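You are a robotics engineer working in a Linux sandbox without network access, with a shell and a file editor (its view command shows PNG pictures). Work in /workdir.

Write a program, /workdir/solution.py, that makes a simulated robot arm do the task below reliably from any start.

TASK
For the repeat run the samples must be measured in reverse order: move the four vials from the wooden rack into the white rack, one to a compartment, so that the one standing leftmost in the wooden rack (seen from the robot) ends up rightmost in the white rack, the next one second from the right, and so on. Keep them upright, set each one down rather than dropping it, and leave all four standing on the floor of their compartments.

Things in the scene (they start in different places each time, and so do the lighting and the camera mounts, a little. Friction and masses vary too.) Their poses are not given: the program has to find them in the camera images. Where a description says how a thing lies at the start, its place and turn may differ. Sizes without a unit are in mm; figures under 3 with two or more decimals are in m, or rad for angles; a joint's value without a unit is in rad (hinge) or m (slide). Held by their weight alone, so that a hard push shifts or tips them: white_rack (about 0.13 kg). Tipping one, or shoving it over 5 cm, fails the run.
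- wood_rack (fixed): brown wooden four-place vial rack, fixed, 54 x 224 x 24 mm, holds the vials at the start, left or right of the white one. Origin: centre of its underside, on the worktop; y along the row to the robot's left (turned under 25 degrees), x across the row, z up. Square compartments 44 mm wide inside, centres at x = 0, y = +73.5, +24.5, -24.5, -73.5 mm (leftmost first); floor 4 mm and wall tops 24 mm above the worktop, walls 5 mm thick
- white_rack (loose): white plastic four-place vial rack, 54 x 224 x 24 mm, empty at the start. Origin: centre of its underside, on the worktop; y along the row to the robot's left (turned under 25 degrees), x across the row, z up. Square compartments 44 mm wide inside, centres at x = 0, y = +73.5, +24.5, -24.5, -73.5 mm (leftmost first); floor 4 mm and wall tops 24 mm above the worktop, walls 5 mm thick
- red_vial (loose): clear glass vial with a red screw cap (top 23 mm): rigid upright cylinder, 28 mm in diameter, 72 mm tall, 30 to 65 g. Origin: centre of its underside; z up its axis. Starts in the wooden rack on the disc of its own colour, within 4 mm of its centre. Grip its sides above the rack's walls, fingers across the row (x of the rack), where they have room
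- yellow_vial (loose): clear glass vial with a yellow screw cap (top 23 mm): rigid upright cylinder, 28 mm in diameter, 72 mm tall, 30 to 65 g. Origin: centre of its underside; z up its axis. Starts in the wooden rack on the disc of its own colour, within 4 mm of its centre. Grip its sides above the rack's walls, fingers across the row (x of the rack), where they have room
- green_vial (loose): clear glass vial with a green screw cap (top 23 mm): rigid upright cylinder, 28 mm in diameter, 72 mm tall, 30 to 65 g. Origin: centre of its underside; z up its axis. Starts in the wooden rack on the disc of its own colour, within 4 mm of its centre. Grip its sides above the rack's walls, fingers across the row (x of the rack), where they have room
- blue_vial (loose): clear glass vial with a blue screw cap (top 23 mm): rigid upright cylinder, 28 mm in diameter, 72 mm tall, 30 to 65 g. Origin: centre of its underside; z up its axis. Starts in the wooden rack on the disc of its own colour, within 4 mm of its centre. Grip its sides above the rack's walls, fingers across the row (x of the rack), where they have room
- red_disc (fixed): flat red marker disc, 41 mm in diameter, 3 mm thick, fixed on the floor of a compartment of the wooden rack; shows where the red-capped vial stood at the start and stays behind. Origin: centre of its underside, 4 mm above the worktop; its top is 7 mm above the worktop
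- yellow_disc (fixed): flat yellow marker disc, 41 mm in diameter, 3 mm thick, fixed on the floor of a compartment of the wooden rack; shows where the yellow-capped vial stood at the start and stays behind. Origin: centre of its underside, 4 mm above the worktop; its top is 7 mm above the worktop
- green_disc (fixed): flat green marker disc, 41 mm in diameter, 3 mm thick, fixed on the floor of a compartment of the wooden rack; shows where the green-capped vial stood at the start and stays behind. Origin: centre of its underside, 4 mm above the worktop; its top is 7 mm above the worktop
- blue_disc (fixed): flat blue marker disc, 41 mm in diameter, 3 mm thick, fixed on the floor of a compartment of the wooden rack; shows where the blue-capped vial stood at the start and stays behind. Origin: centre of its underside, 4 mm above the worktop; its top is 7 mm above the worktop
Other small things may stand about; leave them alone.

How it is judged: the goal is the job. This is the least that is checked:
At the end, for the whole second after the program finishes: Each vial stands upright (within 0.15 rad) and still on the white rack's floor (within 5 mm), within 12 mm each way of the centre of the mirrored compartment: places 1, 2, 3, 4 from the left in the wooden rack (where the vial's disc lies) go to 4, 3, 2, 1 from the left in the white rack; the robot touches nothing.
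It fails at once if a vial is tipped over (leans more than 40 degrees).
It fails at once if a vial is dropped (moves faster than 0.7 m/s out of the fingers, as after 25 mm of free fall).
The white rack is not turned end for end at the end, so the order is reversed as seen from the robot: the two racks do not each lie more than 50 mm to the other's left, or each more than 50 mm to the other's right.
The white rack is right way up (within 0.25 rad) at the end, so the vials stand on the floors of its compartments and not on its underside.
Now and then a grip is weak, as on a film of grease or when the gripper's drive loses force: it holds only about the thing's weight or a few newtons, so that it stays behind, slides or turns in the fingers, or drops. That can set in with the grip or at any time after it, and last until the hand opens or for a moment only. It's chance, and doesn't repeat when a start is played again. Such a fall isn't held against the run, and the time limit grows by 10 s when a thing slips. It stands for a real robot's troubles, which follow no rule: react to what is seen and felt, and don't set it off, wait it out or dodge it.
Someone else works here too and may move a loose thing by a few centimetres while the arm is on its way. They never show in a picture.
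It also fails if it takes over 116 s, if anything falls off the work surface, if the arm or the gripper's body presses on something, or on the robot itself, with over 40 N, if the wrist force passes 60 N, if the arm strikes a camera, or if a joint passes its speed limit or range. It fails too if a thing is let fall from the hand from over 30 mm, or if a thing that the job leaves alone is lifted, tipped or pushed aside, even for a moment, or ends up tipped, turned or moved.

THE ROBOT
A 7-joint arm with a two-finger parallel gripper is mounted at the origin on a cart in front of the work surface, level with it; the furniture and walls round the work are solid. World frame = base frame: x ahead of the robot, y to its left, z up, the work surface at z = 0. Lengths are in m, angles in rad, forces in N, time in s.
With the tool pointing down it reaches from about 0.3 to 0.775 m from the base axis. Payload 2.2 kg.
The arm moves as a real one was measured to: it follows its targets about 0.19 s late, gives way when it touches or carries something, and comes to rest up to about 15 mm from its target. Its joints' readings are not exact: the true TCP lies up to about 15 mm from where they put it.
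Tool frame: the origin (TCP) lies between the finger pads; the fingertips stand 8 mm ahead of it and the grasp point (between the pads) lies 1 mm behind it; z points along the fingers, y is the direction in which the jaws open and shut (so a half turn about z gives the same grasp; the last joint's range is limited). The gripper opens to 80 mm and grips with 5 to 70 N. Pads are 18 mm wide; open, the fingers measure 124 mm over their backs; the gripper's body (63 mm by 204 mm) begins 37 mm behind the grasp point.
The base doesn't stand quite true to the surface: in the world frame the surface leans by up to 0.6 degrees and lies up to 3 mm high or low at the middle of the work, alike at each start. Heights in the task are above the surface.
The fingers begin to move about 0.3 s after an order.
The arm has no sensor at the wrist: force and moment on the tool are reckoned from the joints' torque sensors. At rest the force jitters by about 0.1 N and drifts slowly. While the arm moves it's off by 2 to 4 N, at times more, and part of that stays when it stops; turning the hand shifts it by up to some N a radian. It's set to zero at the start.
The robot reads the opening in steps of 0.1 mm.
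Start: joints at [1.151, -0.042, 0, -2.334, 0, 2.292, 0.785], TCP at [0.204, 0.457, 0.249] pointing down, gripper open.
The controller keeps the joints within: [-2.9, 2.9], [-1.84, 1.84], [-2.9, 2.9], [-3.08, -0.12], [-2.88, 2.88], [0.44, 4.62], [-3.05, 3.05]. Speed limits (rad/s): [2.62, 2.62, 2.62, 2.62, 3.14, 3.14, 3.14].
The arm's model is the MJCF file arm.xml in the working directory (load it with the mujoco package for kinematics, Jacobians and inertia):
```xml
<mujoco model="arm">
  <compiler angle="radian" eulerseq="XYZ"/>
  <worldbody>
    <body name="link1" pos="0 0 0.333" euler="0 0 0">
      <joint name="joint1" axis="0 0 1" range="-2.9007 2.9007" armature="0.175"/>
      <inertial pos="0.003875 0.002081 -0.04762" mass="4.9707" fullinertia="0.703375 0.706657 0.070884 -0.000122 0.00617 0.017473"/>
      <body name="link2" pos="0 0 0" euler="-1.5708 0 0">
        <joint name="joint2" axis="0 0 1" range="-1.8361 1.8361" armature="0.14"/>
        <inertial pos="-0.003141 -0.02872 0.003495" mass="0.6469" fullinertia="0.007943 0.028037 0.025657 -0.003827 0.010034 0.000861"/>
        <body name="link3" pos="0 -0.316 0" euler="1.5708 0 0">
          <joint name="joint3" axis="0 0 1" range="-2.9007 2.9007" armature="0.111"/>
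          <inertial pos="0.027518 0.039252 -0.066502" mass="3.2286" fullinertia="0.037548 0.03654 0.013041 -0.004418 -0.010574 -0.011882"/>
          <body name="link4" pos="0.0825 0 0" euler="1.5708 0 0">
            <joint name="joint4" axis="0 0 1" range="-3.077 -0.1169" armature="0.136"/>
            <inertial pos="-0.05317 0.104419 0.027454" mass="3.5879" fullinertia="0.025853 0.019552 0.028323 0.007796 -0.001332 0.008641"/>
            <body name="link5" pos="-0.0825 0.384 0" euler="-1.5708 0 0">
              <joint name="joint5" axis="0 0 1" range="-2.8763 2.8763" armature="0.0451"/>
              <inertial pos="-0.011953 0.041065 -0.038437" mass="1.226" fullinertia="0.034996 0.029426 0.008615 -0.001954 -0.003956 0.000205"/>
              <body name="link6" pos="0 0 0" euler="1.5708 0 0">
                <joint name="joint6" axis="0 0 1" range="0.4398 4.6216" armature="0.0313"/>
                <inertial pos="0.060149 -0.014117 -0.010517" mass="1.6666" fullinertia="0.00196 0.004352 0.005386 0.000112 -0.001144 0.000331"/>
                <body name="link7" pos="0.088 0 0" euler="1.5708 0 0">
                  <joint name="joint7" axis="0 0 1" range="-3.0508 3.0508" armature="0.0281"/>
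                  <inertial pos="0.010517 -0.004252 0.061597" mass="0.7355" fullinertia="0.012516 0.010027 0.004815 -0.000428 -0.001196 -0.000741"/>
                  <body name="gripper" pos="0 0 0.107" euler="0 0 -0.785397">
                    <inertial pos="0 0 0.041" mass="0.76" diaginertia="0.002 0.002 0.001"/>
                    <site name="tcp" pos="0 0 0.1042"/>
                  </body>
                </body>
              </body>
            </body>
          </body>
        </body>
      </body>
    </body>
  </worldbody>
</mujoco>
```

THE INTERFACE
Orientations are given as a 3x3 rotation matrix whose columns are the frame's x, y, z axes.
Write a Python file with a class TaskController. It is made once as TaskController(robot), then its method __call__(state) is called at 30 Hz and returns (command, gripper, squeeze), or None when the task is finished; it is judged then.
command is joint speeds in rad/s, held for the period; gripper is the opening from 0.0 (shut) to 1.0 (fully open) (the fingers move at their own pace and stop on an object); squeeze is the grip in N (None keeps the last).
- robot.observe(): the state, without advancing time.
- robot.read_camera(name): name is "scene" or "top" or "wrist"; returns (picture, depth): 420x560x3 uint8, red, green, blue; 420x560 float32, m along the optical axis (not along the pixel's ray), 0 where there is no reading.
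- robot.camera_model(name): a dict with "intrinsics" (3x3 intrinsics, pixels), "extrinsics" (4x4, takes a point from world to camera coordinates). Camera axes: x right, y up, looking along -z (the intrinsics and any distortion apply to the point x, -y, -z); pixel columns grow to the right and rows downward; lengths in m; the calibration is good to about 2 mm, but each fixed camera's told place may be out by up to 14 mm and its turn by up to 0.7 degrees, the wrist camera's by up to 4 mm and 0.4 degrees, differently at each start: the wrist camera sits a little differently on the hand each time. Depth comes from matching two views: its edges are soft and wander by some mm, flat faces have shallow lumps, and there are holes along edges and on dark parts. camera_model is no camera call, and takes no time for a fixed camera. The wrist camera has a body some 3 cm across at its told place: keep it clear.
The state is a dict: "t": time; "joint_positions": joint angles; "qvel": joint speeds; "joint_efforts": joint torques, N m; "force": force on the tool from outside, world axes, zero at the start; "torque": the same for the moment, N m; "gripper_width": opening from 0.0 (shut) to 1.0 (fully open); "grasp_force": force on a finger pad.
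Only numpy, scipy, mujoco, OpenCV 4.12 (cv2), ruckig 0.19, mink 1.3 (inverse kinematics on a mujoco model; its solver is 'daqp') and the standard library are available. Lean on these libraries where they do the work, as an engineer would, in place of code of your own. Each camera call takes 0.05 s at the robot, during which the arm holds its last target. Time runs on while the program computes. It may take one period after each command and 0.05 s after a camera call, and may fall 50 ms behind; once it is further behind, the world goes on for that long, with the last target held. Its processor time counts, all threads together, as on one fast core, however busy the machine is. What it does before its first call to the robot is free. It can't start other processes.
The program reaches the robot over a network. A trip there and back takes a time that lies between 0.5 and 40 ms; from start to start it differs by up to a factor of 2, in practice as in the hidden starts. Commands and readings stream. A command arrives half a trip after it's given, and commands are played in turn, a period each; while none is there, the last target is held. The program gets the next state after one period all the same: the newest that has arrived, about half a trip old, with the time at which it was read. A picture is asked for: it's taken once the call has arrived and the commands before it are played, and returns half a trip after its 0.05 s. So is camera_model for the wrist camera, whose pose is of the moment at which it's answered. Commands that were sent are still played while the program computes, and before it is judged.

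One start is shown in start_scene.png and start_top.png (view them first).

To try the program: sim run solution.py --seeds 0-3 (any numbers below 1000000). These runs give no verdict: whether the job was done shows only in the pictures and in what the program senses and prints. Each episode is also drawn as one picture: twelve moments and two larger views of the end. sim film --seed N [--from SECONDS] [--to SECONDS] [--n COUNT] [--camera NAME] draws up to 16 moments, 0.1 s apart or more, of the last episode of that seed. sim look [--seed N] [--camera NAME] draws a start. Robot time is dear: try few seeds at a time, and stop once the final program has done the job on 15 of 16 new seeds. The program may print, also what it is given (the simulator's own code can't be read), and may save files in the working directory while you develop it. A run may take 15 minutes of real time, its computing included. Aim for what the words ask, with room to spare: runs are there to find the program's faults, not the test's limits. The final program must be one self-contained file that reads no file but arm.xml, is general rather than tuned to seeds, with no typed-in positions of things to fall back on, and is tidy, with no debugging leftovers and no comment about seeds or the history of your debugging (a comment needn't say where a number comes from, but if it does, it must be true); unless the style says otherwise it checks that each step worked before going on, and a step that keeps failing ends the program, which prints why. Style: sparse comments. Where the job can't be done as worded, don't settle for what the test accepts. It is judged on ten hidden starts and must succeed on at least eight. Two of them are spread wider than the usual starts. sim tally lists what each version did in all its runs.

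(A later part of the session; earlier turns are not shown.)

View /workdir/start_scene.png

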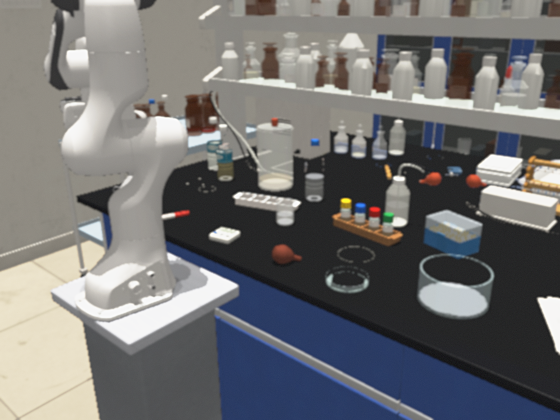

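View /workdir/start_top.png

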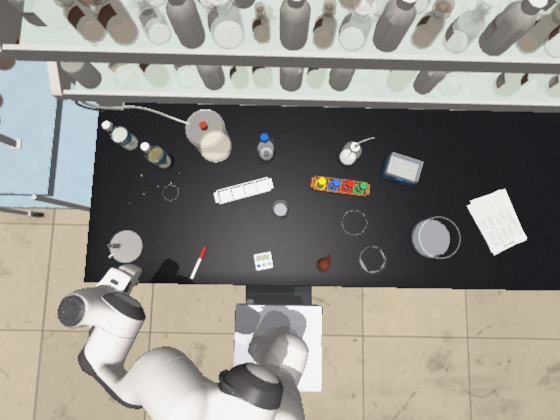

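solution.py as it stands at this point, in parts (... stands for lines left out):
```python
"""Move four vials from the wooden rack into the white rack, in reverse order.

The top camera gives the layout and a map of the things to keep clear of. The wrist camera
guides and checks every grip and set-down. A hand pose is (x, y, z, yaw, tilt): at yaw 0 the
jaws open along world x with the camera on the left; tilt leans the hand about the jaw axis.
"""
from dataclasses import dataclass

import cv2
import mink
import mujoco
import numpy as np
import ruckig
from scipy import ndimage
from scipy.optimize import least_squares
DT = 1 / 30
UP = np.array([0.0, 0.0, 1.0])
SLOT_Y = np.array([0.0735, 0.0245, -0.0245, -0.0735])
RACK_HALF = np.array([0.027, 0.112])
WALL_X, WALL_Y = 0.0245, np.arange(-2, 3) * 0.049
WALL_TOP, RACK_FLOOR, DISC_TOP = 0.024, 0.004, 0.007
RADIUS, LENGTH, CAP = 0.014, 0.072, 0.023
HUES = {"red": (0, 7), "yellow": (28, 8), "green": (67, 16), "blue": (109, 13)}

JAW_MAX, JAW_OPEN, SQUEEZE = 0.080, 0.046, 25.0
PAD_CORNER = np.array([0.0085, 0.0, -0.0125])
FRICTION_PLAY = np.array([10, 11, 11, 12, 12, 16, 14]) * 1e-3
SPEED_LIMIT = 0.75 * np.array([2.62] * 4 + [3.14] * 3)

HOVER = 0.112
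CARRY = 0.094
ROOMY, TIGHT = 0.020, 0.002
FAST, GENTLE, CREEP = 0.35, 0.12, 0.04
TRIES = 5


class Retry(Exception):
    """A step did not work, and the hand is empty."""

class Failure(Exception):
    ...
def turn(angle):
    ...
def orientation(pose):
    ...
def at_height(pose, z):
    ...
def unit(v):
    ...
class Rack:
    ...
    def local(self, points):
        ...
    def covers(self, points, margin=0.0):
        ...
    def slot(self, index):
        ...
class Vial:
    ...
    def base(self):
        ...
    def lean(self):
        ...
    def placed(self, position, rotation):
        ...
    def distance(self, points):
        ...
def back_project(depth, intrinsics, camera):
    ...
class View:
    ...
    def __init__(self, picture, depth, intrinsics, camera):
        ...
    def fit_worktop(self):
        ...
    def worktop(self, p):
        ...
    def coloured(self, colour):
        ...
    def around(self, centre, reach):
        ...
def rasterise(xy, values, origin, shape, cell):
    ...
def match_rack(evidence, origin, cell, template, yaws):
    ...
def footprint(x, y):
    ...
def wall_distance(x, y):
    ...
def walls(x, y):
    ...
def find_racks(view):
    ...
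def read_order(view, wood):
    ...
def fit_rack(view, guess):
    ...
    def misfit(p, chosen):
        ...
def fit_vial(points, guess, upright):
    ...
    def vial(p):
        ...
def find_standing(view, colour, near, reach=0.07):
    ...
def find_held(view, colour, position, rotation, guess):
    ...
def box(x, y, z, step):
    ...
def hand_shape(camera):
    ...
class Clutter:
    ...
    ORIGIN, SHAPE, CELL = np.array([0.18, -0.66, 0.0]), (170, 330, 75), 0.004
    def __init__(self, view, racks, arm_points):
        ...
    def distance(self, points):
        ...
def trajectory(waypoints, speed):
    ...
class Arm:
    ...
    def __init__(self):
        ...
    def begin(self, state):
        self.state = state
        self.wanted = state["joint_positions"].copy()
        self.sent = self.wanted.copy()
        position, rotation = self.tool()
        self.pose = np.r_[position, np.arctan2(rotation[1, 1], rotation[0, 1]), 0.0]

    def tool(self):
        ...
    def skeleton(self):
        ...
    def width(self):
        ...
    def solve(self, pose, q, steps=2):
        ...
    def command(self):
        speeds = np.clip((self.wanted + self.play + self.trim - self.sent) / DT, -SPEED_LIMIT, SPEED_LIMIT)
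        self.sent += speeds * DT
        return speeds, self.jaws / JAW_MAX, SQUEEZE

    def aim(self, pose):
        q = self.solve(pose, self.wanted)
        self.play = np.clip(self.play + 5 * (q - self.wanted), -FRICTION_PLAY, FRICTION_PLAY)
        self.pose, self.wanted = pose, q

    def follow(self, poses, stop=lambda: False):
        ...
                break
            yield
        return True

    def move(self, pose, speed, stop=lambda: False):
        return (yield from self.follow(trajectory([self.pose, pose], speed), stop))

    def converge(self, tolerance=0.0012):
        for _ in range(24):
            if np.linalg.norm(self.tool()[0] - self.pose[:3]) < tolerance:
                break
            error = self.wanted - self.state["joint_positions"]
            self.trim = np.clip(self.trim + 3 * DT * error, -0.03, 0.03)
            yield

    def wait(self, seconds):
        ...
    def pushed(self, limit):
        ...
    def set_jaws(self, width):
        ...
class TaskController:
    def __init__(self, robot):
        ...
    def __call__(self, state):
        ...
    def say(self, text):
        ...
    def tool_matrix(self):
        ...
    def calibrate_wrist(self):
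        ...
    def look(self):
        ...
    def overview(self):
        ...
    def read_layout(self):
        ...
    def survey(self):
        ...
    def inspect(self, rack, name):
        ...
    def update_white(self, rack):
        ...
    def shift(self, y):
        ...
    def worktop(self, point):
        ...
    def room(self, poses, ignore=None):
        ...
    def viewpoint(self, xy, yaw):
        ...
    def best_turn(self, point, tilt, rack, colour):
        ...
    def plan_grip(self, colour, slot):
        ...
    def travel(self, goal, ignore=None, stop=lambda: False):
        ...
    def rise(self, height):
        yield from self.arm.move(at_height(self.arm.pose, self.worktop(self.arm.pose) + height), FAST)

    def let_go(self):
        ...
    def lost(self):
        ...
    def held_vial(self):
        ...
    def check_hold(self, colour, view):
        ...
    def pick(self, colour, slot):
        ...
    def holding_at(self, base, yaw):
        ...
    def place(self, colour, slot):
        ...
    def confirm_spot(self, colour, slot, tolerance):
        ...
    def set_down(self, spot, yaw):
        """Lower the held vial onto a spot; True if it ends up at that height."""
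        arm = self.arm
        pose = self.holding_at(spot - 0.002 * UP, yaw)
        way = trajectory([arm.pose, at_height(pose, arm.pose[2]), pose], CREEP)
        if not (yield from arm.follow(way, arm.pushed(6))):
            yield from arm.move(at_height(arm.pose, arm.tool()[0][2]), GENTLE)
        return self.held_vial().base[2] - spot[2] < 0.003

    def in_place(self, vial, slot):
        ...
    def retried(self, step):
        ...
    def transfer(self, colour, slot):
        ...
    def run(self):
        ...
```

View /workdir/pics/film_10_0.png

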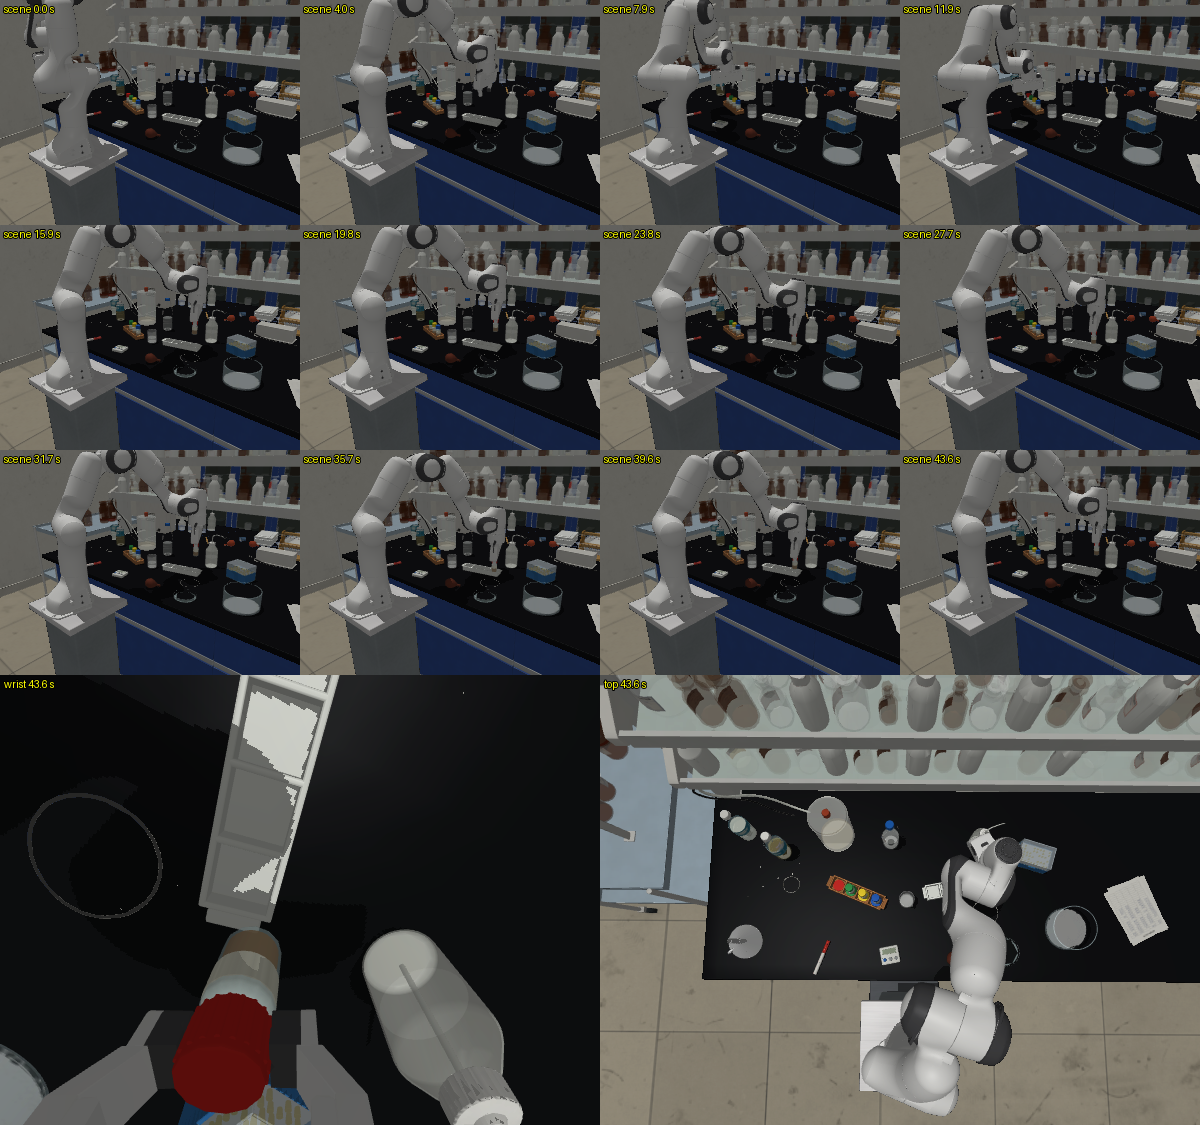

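```bash
cd /workdir; cat > idn.py <<'E'
import pickle,numpy as np,mujoco,cv2
from scipy.optimize import least_squares
np.set_printoptions(precision=3,suppress=True,linewidth=200)
L,P=pickle.load(open('d/r_rgyb_17869.pkl','rb'))
FP=np.array([10, 11, 11, 12, 12, 16, 14])*1e-3
t=np.array([l[0]['t'] for l in L]);q=np.array([l[0]['joint_positions'] for l in L]);qv=np.array([l[0]['qvel'] for l in L]);tau=np.array([l[0]['joint_efforts'] for l in L])
w=np.array([l[3] for l in L]);tr=np.array([l[4] for l in L]);p=np.zeros(7);S=[]
for i in range(len(w)):
    p=np.clip(p+5*(w[i]-w[max(i-1,0)]),-FP,FP);S.append(w[i]+p+tr[i])
S=np.array(S)
# time at which each command was issued
ti=np.r_[t[1:]-1/30,t[-1]]
T=np.arange(t[0],t[-1],.005)
tt=np.c_[ti,ti+1/30-1e-6].ravel();SS=np.stack([np.r_[S[:1],S[:-1]],S],1).reshape(-1,7)
def sim(par):
    d,tv,m,F,off=par
    U=np.stack([np.interp(T-d[j],tt,SS[:,j]) for j in range(7)],1)+off
    x=q[0].copy();v=np.zeros(7);X=[]
    for u in U:
        mom=m*v+.005*(u-x);v=np.sign(mom)*np.maximum(abs(mom)-.005*F,0)/(m+.005*tv);x=x+.005*v;X.append(x)
    X=np.array(X);return np.stack([np.interp(t,T,X[:,j]) for j in range(7)],1)
par=np.array([[.06]*7,[.12]*7,[.005]*7,[.01]*7,[0.]*7]);st=[.002,.002,.0002,.0003,.0003]
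for it in range(10):
    y=sim(par);J=[]
    for k in range(5):
        pp=par.copy();pp[k]+=st[k];J.append(sim(pp)-y)
    J=np.array(J)
    for j in range(7):
        A=J[:,:,j].T;dx=np.linalg.solve(A.T@A+1e-6*np.eye(5),A.T@(q-y)[:,j]);par[:,j]+=np.clip(dx,-8,8)*st
    par[:4]=np.maximum(par[:4],1e-4)
y=sim(par);print(par*1e3);print((q-y).std(0)*1e3);np.save('d/par.npy',par)
H=np.full((1400,1800,3),255,'u1')
for j in range(7):
    cv2.line(H,(0,100+200*j),(1800,100+200*j),(200,)*3)
    for a,c in ((q-S,(0,0,0)),(y-S,(0,0,255)),(qv*.03,(0,180,0))):
        cv2.polylines(H,[np.c_[t*40,100+200*j-np.clip(a[:,j]*3e3,-99,99)].astype('i4')],False,c)
cv2.imwrite('a.png',H)
E
python idn.py
```

View /workdir/a.png

```text
[[103.657  57.594  60.     70.203  53.879  18.405  75.086]
 [ 99.647 189.995 120.    192.318 144.059 149.751 123.427]
 [  3.096  16.812   5.      8.496   2.151  18.007   5.409]
 [  4.302  12.768  10.     16.328  11.324  23.712  16.05 ]
 [  1.172   8.835   0.     10.811  11.088   2.095  -2.497]]
[2.63  7.364 5.603 6.943 0.026 4.203 2.71 ]
```

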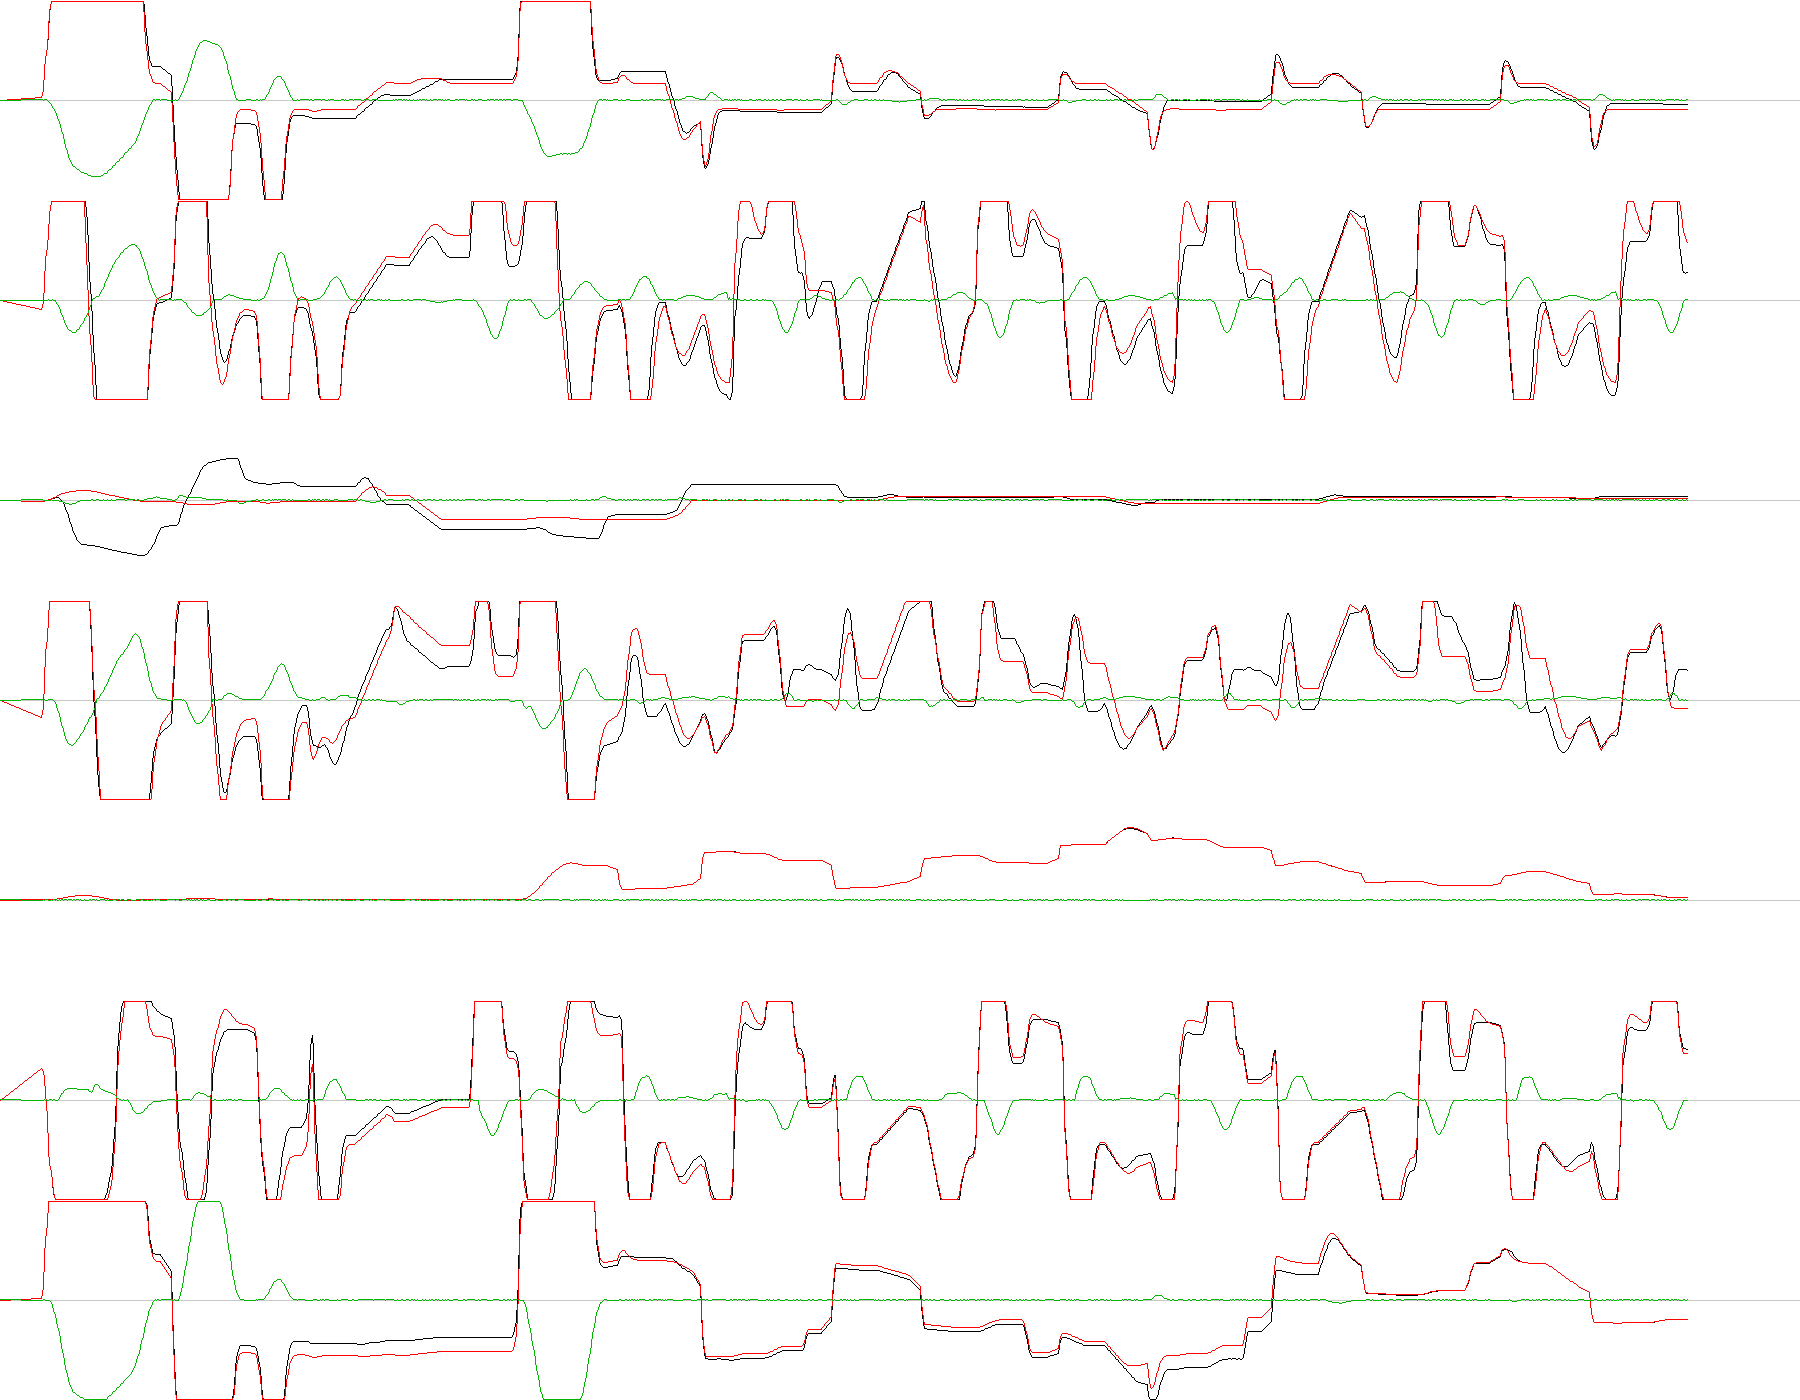

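```bash
cd /workdir; cat > mdl.py <<'E'
import numpy as np,mujoco
from mujoco import rollout
xml=open('arm.xml').read().replace('<worldbody>','<option timestep="0.004" gravity="0 0 0" integrator="implicitfast"/><default><joint solreffriction="0.008 1" solimpfriction="0.999 0.999 0.001"/></default><worldbody>').replace('</mujoco>','<actuator>'+''.join(f'<general joint="joint{i+1}" biastype="affine"/>' for i in range(7))+'</actuator></mujoco>')
M=mujoco.MjModel.from_xml_string(xml);D=mujoco.MjData(M)
def setp(K,tv,F):
    M.actuator_gainprm[:,0]=K;M.actuator_biasprm[:,1]=-K;M.dof_damping[:]=K*tv;M.dof_frictionloss[:]=F*K
E
cat > idn2.py <<'E'
exec(open('idn.py').read().split('def sim')[0])
from mdl import *
data=[(t,q,tt,SS)]
log,_=pickle.load(open('d/m.pkl','rb'));t2=np.array([l[0]['t'] for l in log]);q2=np.array([l[0]['joint_positions'] for l in log]);S2=np.array([l[1] for l in log]);S2=np.r_[S2[1:],S2[-1:]];ti=np.r_[t2[1:]-1/30,t2[-1]]
data.append((t2,q2,np.c_[ti,ti+1/30-1e-6].ravel(),np.stack([np.r_[S2[:1],S2[:-1]],S2],1).reshape(-1,7)))
def res(x):
    K,tv,F,off=x[:28].reshape(4,7);setp(np.exp(K),tv,F);out=[]
    for t,q,tt,SS in data:
        T=np.arange(t[0],t[-1],.004)
        U=np.stack([np.interp(T-x[28],tt,SS[:,j]) for j in range(7)],1)+off
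        st,_=rollout.rollout(M,D,np.r_[0,q[0],np.zeros(7)],U)
        out.append(np.stack([np.interp(t,T,st[0,:,1+j]) for j in range(7)],1)-q)
    return np.vstack(out)
x0=np.r_[np.log([150,150,150,100,50,40,20]),[.13]*7,[.006,.01,.006,.012,.02,.02,.015],[0.]*7,.06]
sc=np.r_[[.3]*7,[.02]*7,[.003]*7,[.003]*7,.01]
f=least_squares(lambda u:np.r_[res(x0+(u-10)*sc).ravel(),(u-10)*.003],np.full(29,10.),diff_step=.005,max_nfev=20,bounds=(10-np.r_[[9]*7,[5]*7,x0[14:21]/.003,[9]*7,5],30))
x=x0+(f.x-10)*sc;print(np.exp(x[:7]));print(x[7:28].reshape(3,7)*1e3,x[28]);print(res(x).std(0)*1e3);np.save('d/x.npy',x)
E
time python idn2.py
```

```text
[757.751 249.718 210.129 315.639  43.473 210.203  25.919]
[[ 75.951 129.805 134.474 141.22  129.529  97.939  78.139]
 [  6.373  13.653   2.73   17.152  19.93   18.218  16.554]
 [  2.332   9.247  -3.686  12.255   2.661   1.423  -2.103]] 0.11945467395738063
[2.982 6.594 5.9   6.475 0.104 4.817 2.449]

real	0m56.945s
user	1m9.025s
sys	0m0.248s
```

```bash
cd /workdir; cat > mdl.py <<'E'
import numpy as np,mujoco
xml=open('arm.xml').read().replace('<worldbody>','<option timestep="0.005" gravity="0 0 0"/><default><joint solreffriction="0.01 1" solimpfriction="0.999 0.999 0.001"/></default><worldbody>')
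M=mujoco.MjModel.from_xml_string(xml);D=mujoco.MjData(M);J=np.zeros((6,7))
Kq=np.array([40,30,50,25,35,25,10.]);Dq=np.array([4,6,5,5,3,2,1.])
class Plant:
    def __init__(s,x,q):
        s.kq=Kq*x[0];s.kx=np.repeat([750*x[1],15*x[2]],3);s.dx=np.repeat([37*x[4],2*x[5]],3);M.dof_damping[:]=Dq*x[3];M.dof_frictionloss[:]=np.abs(x[6:13]);s.off=x[13:20]
        mujoco.mj_resetData(M,D);D.qpos[:]=q;mujoco.mj_forward(M,D)
    def step(s,u):
        mujoco.mj_jacSite(M,D,J[:3],J[3:],0);e=u-D.qpos
        D.qfrc_applied[:]=s.kq*e+J.T@(s.kx*(J@e)-s.dx*(J@D.qvel))+s.off
        mujoco.mj_step(M,D);return D.qpos.copy()
E
python - <<'E'
s=open('idn2.py').read().split('def res')[0]
s+='''
from multiprocessing import Pool
def res(x):
    out=[]
    for t,q,tt,SS in data:
        T=np.arange(t[0],min(t[-1],31),.005);k=t<T[-1]
        U=np.stack([np.interp(T-x[20],tt,SS[:,j]) for j in range(7)],1);p=Plant(x,q[0]);X=np.array([p.step(u) for u in U])
        out.append(np.stack([np.interp(t[k],T,X[:,j]) for j in range(7)],1)-q[k])
    return np.vstack(out)
x=np.r_[[1.]*6,[1,1,.8,1,.7,.5,.4],[0.]*7,.1];st=np.r_[[.03]*6,[.03]*14,.003]
with Pool(4) as pl:
  for it in range(12):
    R=pl.map(res,[x]+[x+d for d in np.diag(st)]);A=np.stack([(r-R[0]).ravel() for r in R[1:]],1)
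    dx=np.linalg.solve(A.T@A+1e-5*np.eye(21),-A.T@R[0].ravel());x=x+dx*st/max(1,abs(dx).max()/8);print(R[0].std(0)*1e3)
print(x);np.save('d/x.npy',x)
'''
open('idn3.py','w').write(s)
E
time OMP_NUM_THREADS=1 python idn3.py
```

```text
[ 5.817  8.39   2.839  4.52   1.986 15.244  3.162]
[ 4.163  6.303  2.068  3.326  1.801 11.732  2.107]
[2.694 4.018 2.213 2.429 1.031 8.01  1.294]
[2.571 3.274 2.258 2.4   0.56  4.395 1.139]
[2.515 3.364 2.343 2.607 0.383 2.71  1.02 ]
[2.583 3.401 2.206 2.609 0.335 2.42  1.064]
[2.55  3.416 2.136 2.606 0.326 2.369 1.053]
[2.526 3.423 2.098 2.601 0.343 2.34  1.051]
[2.504 3.432 2.075 2.598 0.348 2.321 1.059]
[2.491 3.438 2.059 2.597 0.353 2.301 1.067]
[2.477 3.446 2.047 2.597 0.355 2.287 1.076]
[2.467 3.453 2.037 2.596 0.355 2.275 1.085]
[ 2.129  0.635  1.612  2.095  0.698  1.307  1.51   1.713  0.748  1.152  1.213  1.546  0.606 -0.132  1.174 -0.263  0.695  0.411  0.182  0.011  0.107]

real	0m17.325s
user	1m0.502s
sys	0m0.513s
```

```bash
cd /workdir; cat > tune.py <<'E'
import numpy as np
from solution import *
from mdl import *
from multiprocessing import Pool
np.set_printoptions(precision=1,suppress=True,linewidth=200)
arm=Arm();q0=arm.solve(np.r_[.5,.2,.18,0,0],np.array([.3,.2,0,-2.2,0,2.3,-.4]),20)
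P=[([.565,.25,.115,-.3,0],FAST),([.567,.248,.06,-.3,0],GENTLE),([.567,.248,.15,-.3,0],FAST),([.57,-.24,.15,.4,0],FAST),([.568,-.242,.09,.4,0],GENTLE),([.569,-.241,.058,.4,0],CREEP),([.569,-.241,.115,.4,0],FAST),([.44,.3,.115,-.3,0],FAST),([.442,.302,.06,-.3,0],GENTLE)]
W=[];ends=[];pose=np.r_[.5,.2,.18,0,0];q=q0;poses=[]
for p,s in P:
    for x in list(trajectory([pose,np.array(p)],s))+[np.array(p)]*12: q=arm.solve(x,q);W.append(q);poses.append(x)
    pose=np.array(p);ends.append(len(W)-1)
def fk(q): arm.data.qpos[:]=q;mujoco.mj_kinematics(arm.model,arm.data);return arm.data.site_xpos[0].copy()
def run(a):
    kp,ki,pl,nd,al=a;out=[]
    for var in range(3):
        x=np.load('d/x.npy');d=21
        if var==1: x[6:13]*=1.4;d=27
        if var==2: x[[0,3]]*=.6;x[[1,4]]*=1.3;x[6:13]*=.6;x[13:20]*=.5;d=17
        p=Plant(x,q0);buf=[q0]*d;sent=q0.copy();ref=q0.copy();I=np.zeros(7);play=np.zeros(7);qm=q0;X=[];acc=0
        FP=pl*np.array([5,8,3,10,12,16,14])*1e-3
        for i,w in enumerate(W):
            ref+=al*((W[i-nd] if i>=nd else q0)-ref);e=ref-qm;I=np.clip(I+ki*DT*e,-.04,.04)
            play=np.clip(play+3*(w-W[max(i-1,0)]),-FP,FP)
            new=w+kp*e+I+play;acc+=DT/.005;n=int(acc);acc-=n
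            for k in range(n): buf.append(sent+(new-sent)*(k+1)/n);qm=p.step(buf.pop(0))
            sent=new;X.append(fk(qm))
        X=np.array(X)-np.array(poses)[:,:3]
        out.append(np.r_[[np.linalg.norm(X[e])*1e3 for e in ends],np.linalg.norm(X[ends[4]+8:ends[5],:2],axis=1).max()*1e3,np.linalg.norm(X[ends[1]:ends[2],:2],axis=1).max()*1e3])
    return np.array(out)
A=[(0,0,0,3,.3)]+[(kp,ki,pl,nd,al) for kp in (0,.4,.8) for ki in (1,2,3.5) for pl in (0,.7) for nd,al in((3,.25),(4,.3),(4,.25))]
with Pool(4) as p: R=p.map(run,A)
for i in [0]+list(np.argsort([(r**2).mean() for r in R])[:14]): print(A[i],'%.2f'%np.sqrt((R[i]**2).mean()),R[i].max(0))
E
time OMP_NUM_THREADS=1 python tune.py
```

```text
(0, 0, 0, 3, 0.3) 4.83 [6.  4.9 8.6 1.2 5.6 5.9 9.7 3.7 5.2 5.7 8.6]
(0.4, 1, 0, 4, 0.3) 4.56 [10.6  5.7  2.9  6.2  2.8  2.6  2.6  6.2  3.2  2.7 10.7]
(0.4, 1, 0, 3, 0.25) 4.60 [11.   6.   3.5  4.9  2.7  2.8  2.1  5.4  3.8  3.2 10.8]
(0.4, 1, 0.7, 4, 0.3) 4.73 [11.9  5.8  5.5  6.2  2.6  2.8  5.2  6.3  4.5  2.7  7.6]
(0, 0, 0, 3, 0.3) 4.83 [6.  4.9 8.6 1.2 5.6 5.9 9.7 3.7 5.2 5.7 8.6]
(0.4, 1, 0.7, 3, 0.25) 4.83 [12.4  6.2  5.8  5.   3.4  2.6  5.3  5.4  5.4  3.3  7.5]
(0.8, 1, 0, 4, 0.3) 4.84 [10.4  7.7 10.1  8.4  2.8  3.3  7.   5.4  4.7  3.6  7.7]
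(0.8, 1, 0, 4, 0.25) 4.84 [ 8.6  6.3  9.8 10.   3.8  2.9  6.1  7.9  3.6  2.7  7.8]
(0.4, 1, 0, 4, 0.25) 4.96 [ 8.3  4.5  2.9  9.2  4.   1.7  3.1  8.7  4.1  2.8 10.6]
(0.4, 1, 0.7, 4, 0.25) 4.99 [9.6 4.8 4.5 9.2 3.9 3.5 5.1 8.8 5.2 3.  7.7]
(0.8, 1, 0, 3, 0.25) 5.11 [10.5  8.  11.1  9.3  3.   2.8  8.3  4.6  5.2  4.4  8. ]
(0.8, 1, 0.7, 4, 0.25) 5.35 [ 9.5  7.1 10.3 10.5  3.2  3.7 10.5  7.4  6.1  3.4  8.6]
(0.8, 1, 0.7, 4, 0.3) 5.51 [11.   8.6 10.5  9.2  3.5  3.1 11.3  4.7  7.2  2.9  9. ]
(0.4, 2, 0, 4, 0.3) 5.53 [13.2  3.8  8.   6.4  7.5  3.   4.3  6.1  7.1  2.7  7.7]
(0, 1, 0.7, 4, 0.3) 5.55 [ 9.8  5.7  5.3 10.   3.5  3.   5.2 10.6  4.8  3.6 10.6]

real	0m4.914s
user	0m14.891s
sys	0m0.151s
```

```bash
cd /workdir; python - <<'E'
s=open('tune.py').read()
s=s.replace("kp,ki,pl,nd,al=a;","kp,ki,pl,nd,al,v0,leak=a;")
s=s.replace("ref+=al*((W[i-nd] if i>=nd else q0)-ref);e=ref-qm;I=np.clip(I+ki*DT*e,-.04,.04)",
"dv=al*((W[i-nd] if i>=nd else q0)-ref);ref+=dv;g=1/(1+(np.abs(dv).max()/DT/v0)**2);e=(ref-qm)*g;I=np.clip(I*(1-leak*DT*(1-g))+ki*DT*e,-.04,.04)")
s=s.replace("[np.array(p)]*12","[np.array(p)]*15")
s=s[:s.index('A=[')]+'''A=[(0,0,0,3,.3,1,0)]+[(kp,ki,pl,nd,al,v0,lk) for kp in (0,.5,1) for ki in (1.5,3,4.5) for pl in (0,.7) for nd,al in((3,.25),(4,.3),(4,.25)) for v0 in (.04,.12) for lk in (0,3)]
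'''+s[s.index('with Pool'):]
open('tune.py','w').write(s)
E
time OMP_NUM_THREADS=1 python tune.py
```

```text
(0, 0, 0, 3, 0.3, 1, 0) 4.82 [6.  4.9 8.6 1.1 5.6 5.8 9.6 3.6 5.1 5.7 8.6]
(1, 3, 0.7, 4, 0.3, 0.04, 3) 3.11 [3.1 3.5 5.5 2.4 2.2 1.7 5.1 2.4 3.3 2.8 8.5]
(1, 4.5, 0.7, 4, 0.25, 0.04, 3) 3.15 [2.9 3.9 5.6 1.9 2.4 1.9 6.1 2.3 3.9 3.  8.6]
(1, 3, 0.7, 4, 0.3, 0.04, 0) 3.16 [3.  3.4 7.3 2.8 3.  1.6 4.1 1.9 3.9 2.5 8.5]
(1, 3, 0.7, 4, 0.25, 0.04, 3) 3.18 [3.  3.7 5.  1.6 2.2 1.7 6.5 2.1 3.7 2.9 8.6]
(1, 3, 0.7, 3, 0.25, 0.04, 3) 3.19 [2.9 3.6 5.4 2.  2.2 1.7 6.1 2.2 3.4 3.  8.6]
(1, 4.5, 0.7, 4, 0.3, 0.04, 3) 3.19 [3.2 3.9 6.6 3.1 3.2 1.8 4.7 2.8 3.5 2.8 8.6]
(1, 1.5, 0.7, 4, 0.3, 0.04, 3) 3.20 [3.  3.4 4.6 1.9 2.3 1.8 5.9 2.1 3.2 2.5 8.4]
(1, 1.5, 0.7, 4, 0.3, 0.04, 0) 3.21 [3.  3.1 6.7 2.5 1.7 1.7 5.7 3.3 3.1 1.8 8.8]
(1, 4.5, 0.7, 3, 0.25, 0.04, 3) 3.21 [2.9 3.9 6.4 2.4 2.5 1.8 5.6 2.6 3.5 3.  8.7]
(1, 1.5, 0.7, 4, 0.3, 0.12, 0) 3.22 [3.7 3.9 6.  3.4 1.6 2.1 6.4 3.4 3.3 2.2 7.3]
(1, 4.5, 0.7, 4, 0.3, 0.04, 0) 3.22 [3.2 4.1 6.9 2.5 5.  1.8 3.1 2.8 5.  3.9 7. ]
(0.5, 4.5, 0.7, 4, 0.3, 0.04, 3) 3.25 [3.2 3.6 4.9 1.7 2.7 1.9 5.6 2.1 3.8 3.5 8.6]
(0.5, 3, 0.7, 4, 0.3, 0.12, 3) 3.26 [3.5 3.5 3.7 2.8 2.7 2.3 5.7 3.  3.7 3.3 8. ]
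(1, 1.5, 0.7, 3, 0.25, 0.12, 0) 3.27 [3.6 4.2 6.  3.7 1.5 2.2 6.6 3.7 3.3 2.1 7.2]

real	0m16.613s
user	1m1.634s
sys	0m0.154s
```

```bash
cd /workdir; python - <<'E'
s=open('solution.py').read()
def rep(a,b):
    global s
    assert s.count(a)==1,a
    s=s.replace(a,b)
rep("from dataclasses","from collections import deque\nfrom dataclasses")
rep("FRICTION_PLAY = np.array([10, 11, 11, 12, 12, 16, 14]) * 1e-3","FRICTION_PLAY = np.array([3.5, 5.5, 2, 7, 8, 11, 10]) * 1e-3")
rep("""        self.sent = self.wanted.copy()
""","""        self.sent, self.expected = self.wanted.copy(), self.wanted.copy()
        self.history = deque([self.wanted], maxlen=5)
""")
rep("""        speeds = np.clip((self.wanted + self.play + self.trim - self.sent) / DT, -SPEED_LIMIT, SPEED_LIMIT)
""","""        # Errors are taken against a model of the arm's lag, and trusted only at low speed.
        self.history.append(self.wanted)
        advance = 0.3 * (self.history[0] - self.expected)
        self.expected += advance
        trust = 1 / (1 + (np.abs(advance).max() / DT / 0.07) ** 2)
        error = np.clip(trust * (self.expected - self.state["joint_positions"]), -0.03, 0.03)
        self.trim = np.clip(self.trim + 3 * DT * (error - (1 - trust) * self.trim), -0.03, 0.03)
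        target = self.wanted + self.play + self.trim + 0.7 * error
        speeds = np.clip((target - self.sent) / DT, -SPEED_LIMIT, SPEED_LIMIT)
""")
rep("self.play + 5 *","self.play + 3 *")
rep("""            error = self.wanted - self.state["joint_positions"]
            self.trim = np.clip(self.trim + 3 * DT * error, -0.03, 0.03)
""","")
rep("tolerance=0.0012","tolerance=0.0015")
rep("""        if not (yield from arm.follow(way, arm.pushed(6))):
            yield from arm.move(at_height(arm.pose, arm.tool()[0][2]), GENTLE)
""","""        yield from arm.follow(way, arm.pushed(6))
        arm.aim(at_height(arm.pose, arm.tool()[0][2]))
""")
rep("self.worktop(self.arm.pose) + height), FAST)","self.worktop(self.arm.pose) + height), LIFT)")
rep("FAST, GENTLE, CREEP = 0.35, 0.12, 0.04","FAST, LIFT, GENTLE, CREEP = 0.35, 0.16, 0.10, 0.035")
open('solution.py','w').write(s)
E
cat solution.py tail.py > dev.py; sim run dev.py --seeds 0
```

```text
seed 0: ran (64.85 s, 2.9 s of it while the program computed)
  peaks (forces smoothed over 0.04 s; joint_speed as a share of its limit): {'wrist_N': 4.98, 'joint_speed': 0.5}
  printed:
      1.3 s  order in the wooden rack: red, green, yellow, blue
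      6.7 s    plan red yaw -21 tilt 0 room 20
     18.8 s    down yaw 26 err [-0.7  1.1  1.5] dF [-2.5  1.   6.4] held [  0.1  -0.6 -20.5] [-0.004 -0.006 -1.   ]
     20.6 s    off [0.6 0.6] z 1.7
     20.6 s  the red vial stands in place 4
     20.6 s    plan green yaw -21 tilt 0 room 33
     33.3 s    down yaw 11 err [-0.6  1.2  0.3] dF [-1.4  2.   6.2] held [ -0.1  -0.6 -19.9] [-0.003 -0.009 -1.   ]
     35.1 s    off [ 1.2 -0.1] z 0.7
     35.1 s  the green vial stands in place 3
     35.1 s    plan yellow yaw -21 tilt 0 room 36
     47.4 s    down yaw 11 err [ 1.   0.5 -0.5] dF [-1.4  2.2  4. ] held [  0.   -0.5 -20.1] [-0.002 -0.001 -1.   ]
     49.1 s    off [ 1.3 -0. ] z -0.4
     49.1 s  the yellow vial stands in place 2
     49.1 s    plan blue yaw -21 tilt 0 room 38
     61.6 s    down yaw 11 err [ 0.9  0.2 -1.1] dF [-1.3  0.9  0.4] held [ -0.1  -0.6 -20.4] [-0.001 -0.005 -1.   ]
     63.4 s    off [ 0.8 -0.1] z -1.3
     63.4 s  the blue vial stands in place 1
     63.4 s  done
    d/r_rgyb_18215.pkl [[-169.2, -2.3, -2.2, 10.3], [180.7, -3.9, -0.3, 7.5]]
seed 0 drawn, picture: /workdir/pics/film_11_0.png
1 run
```

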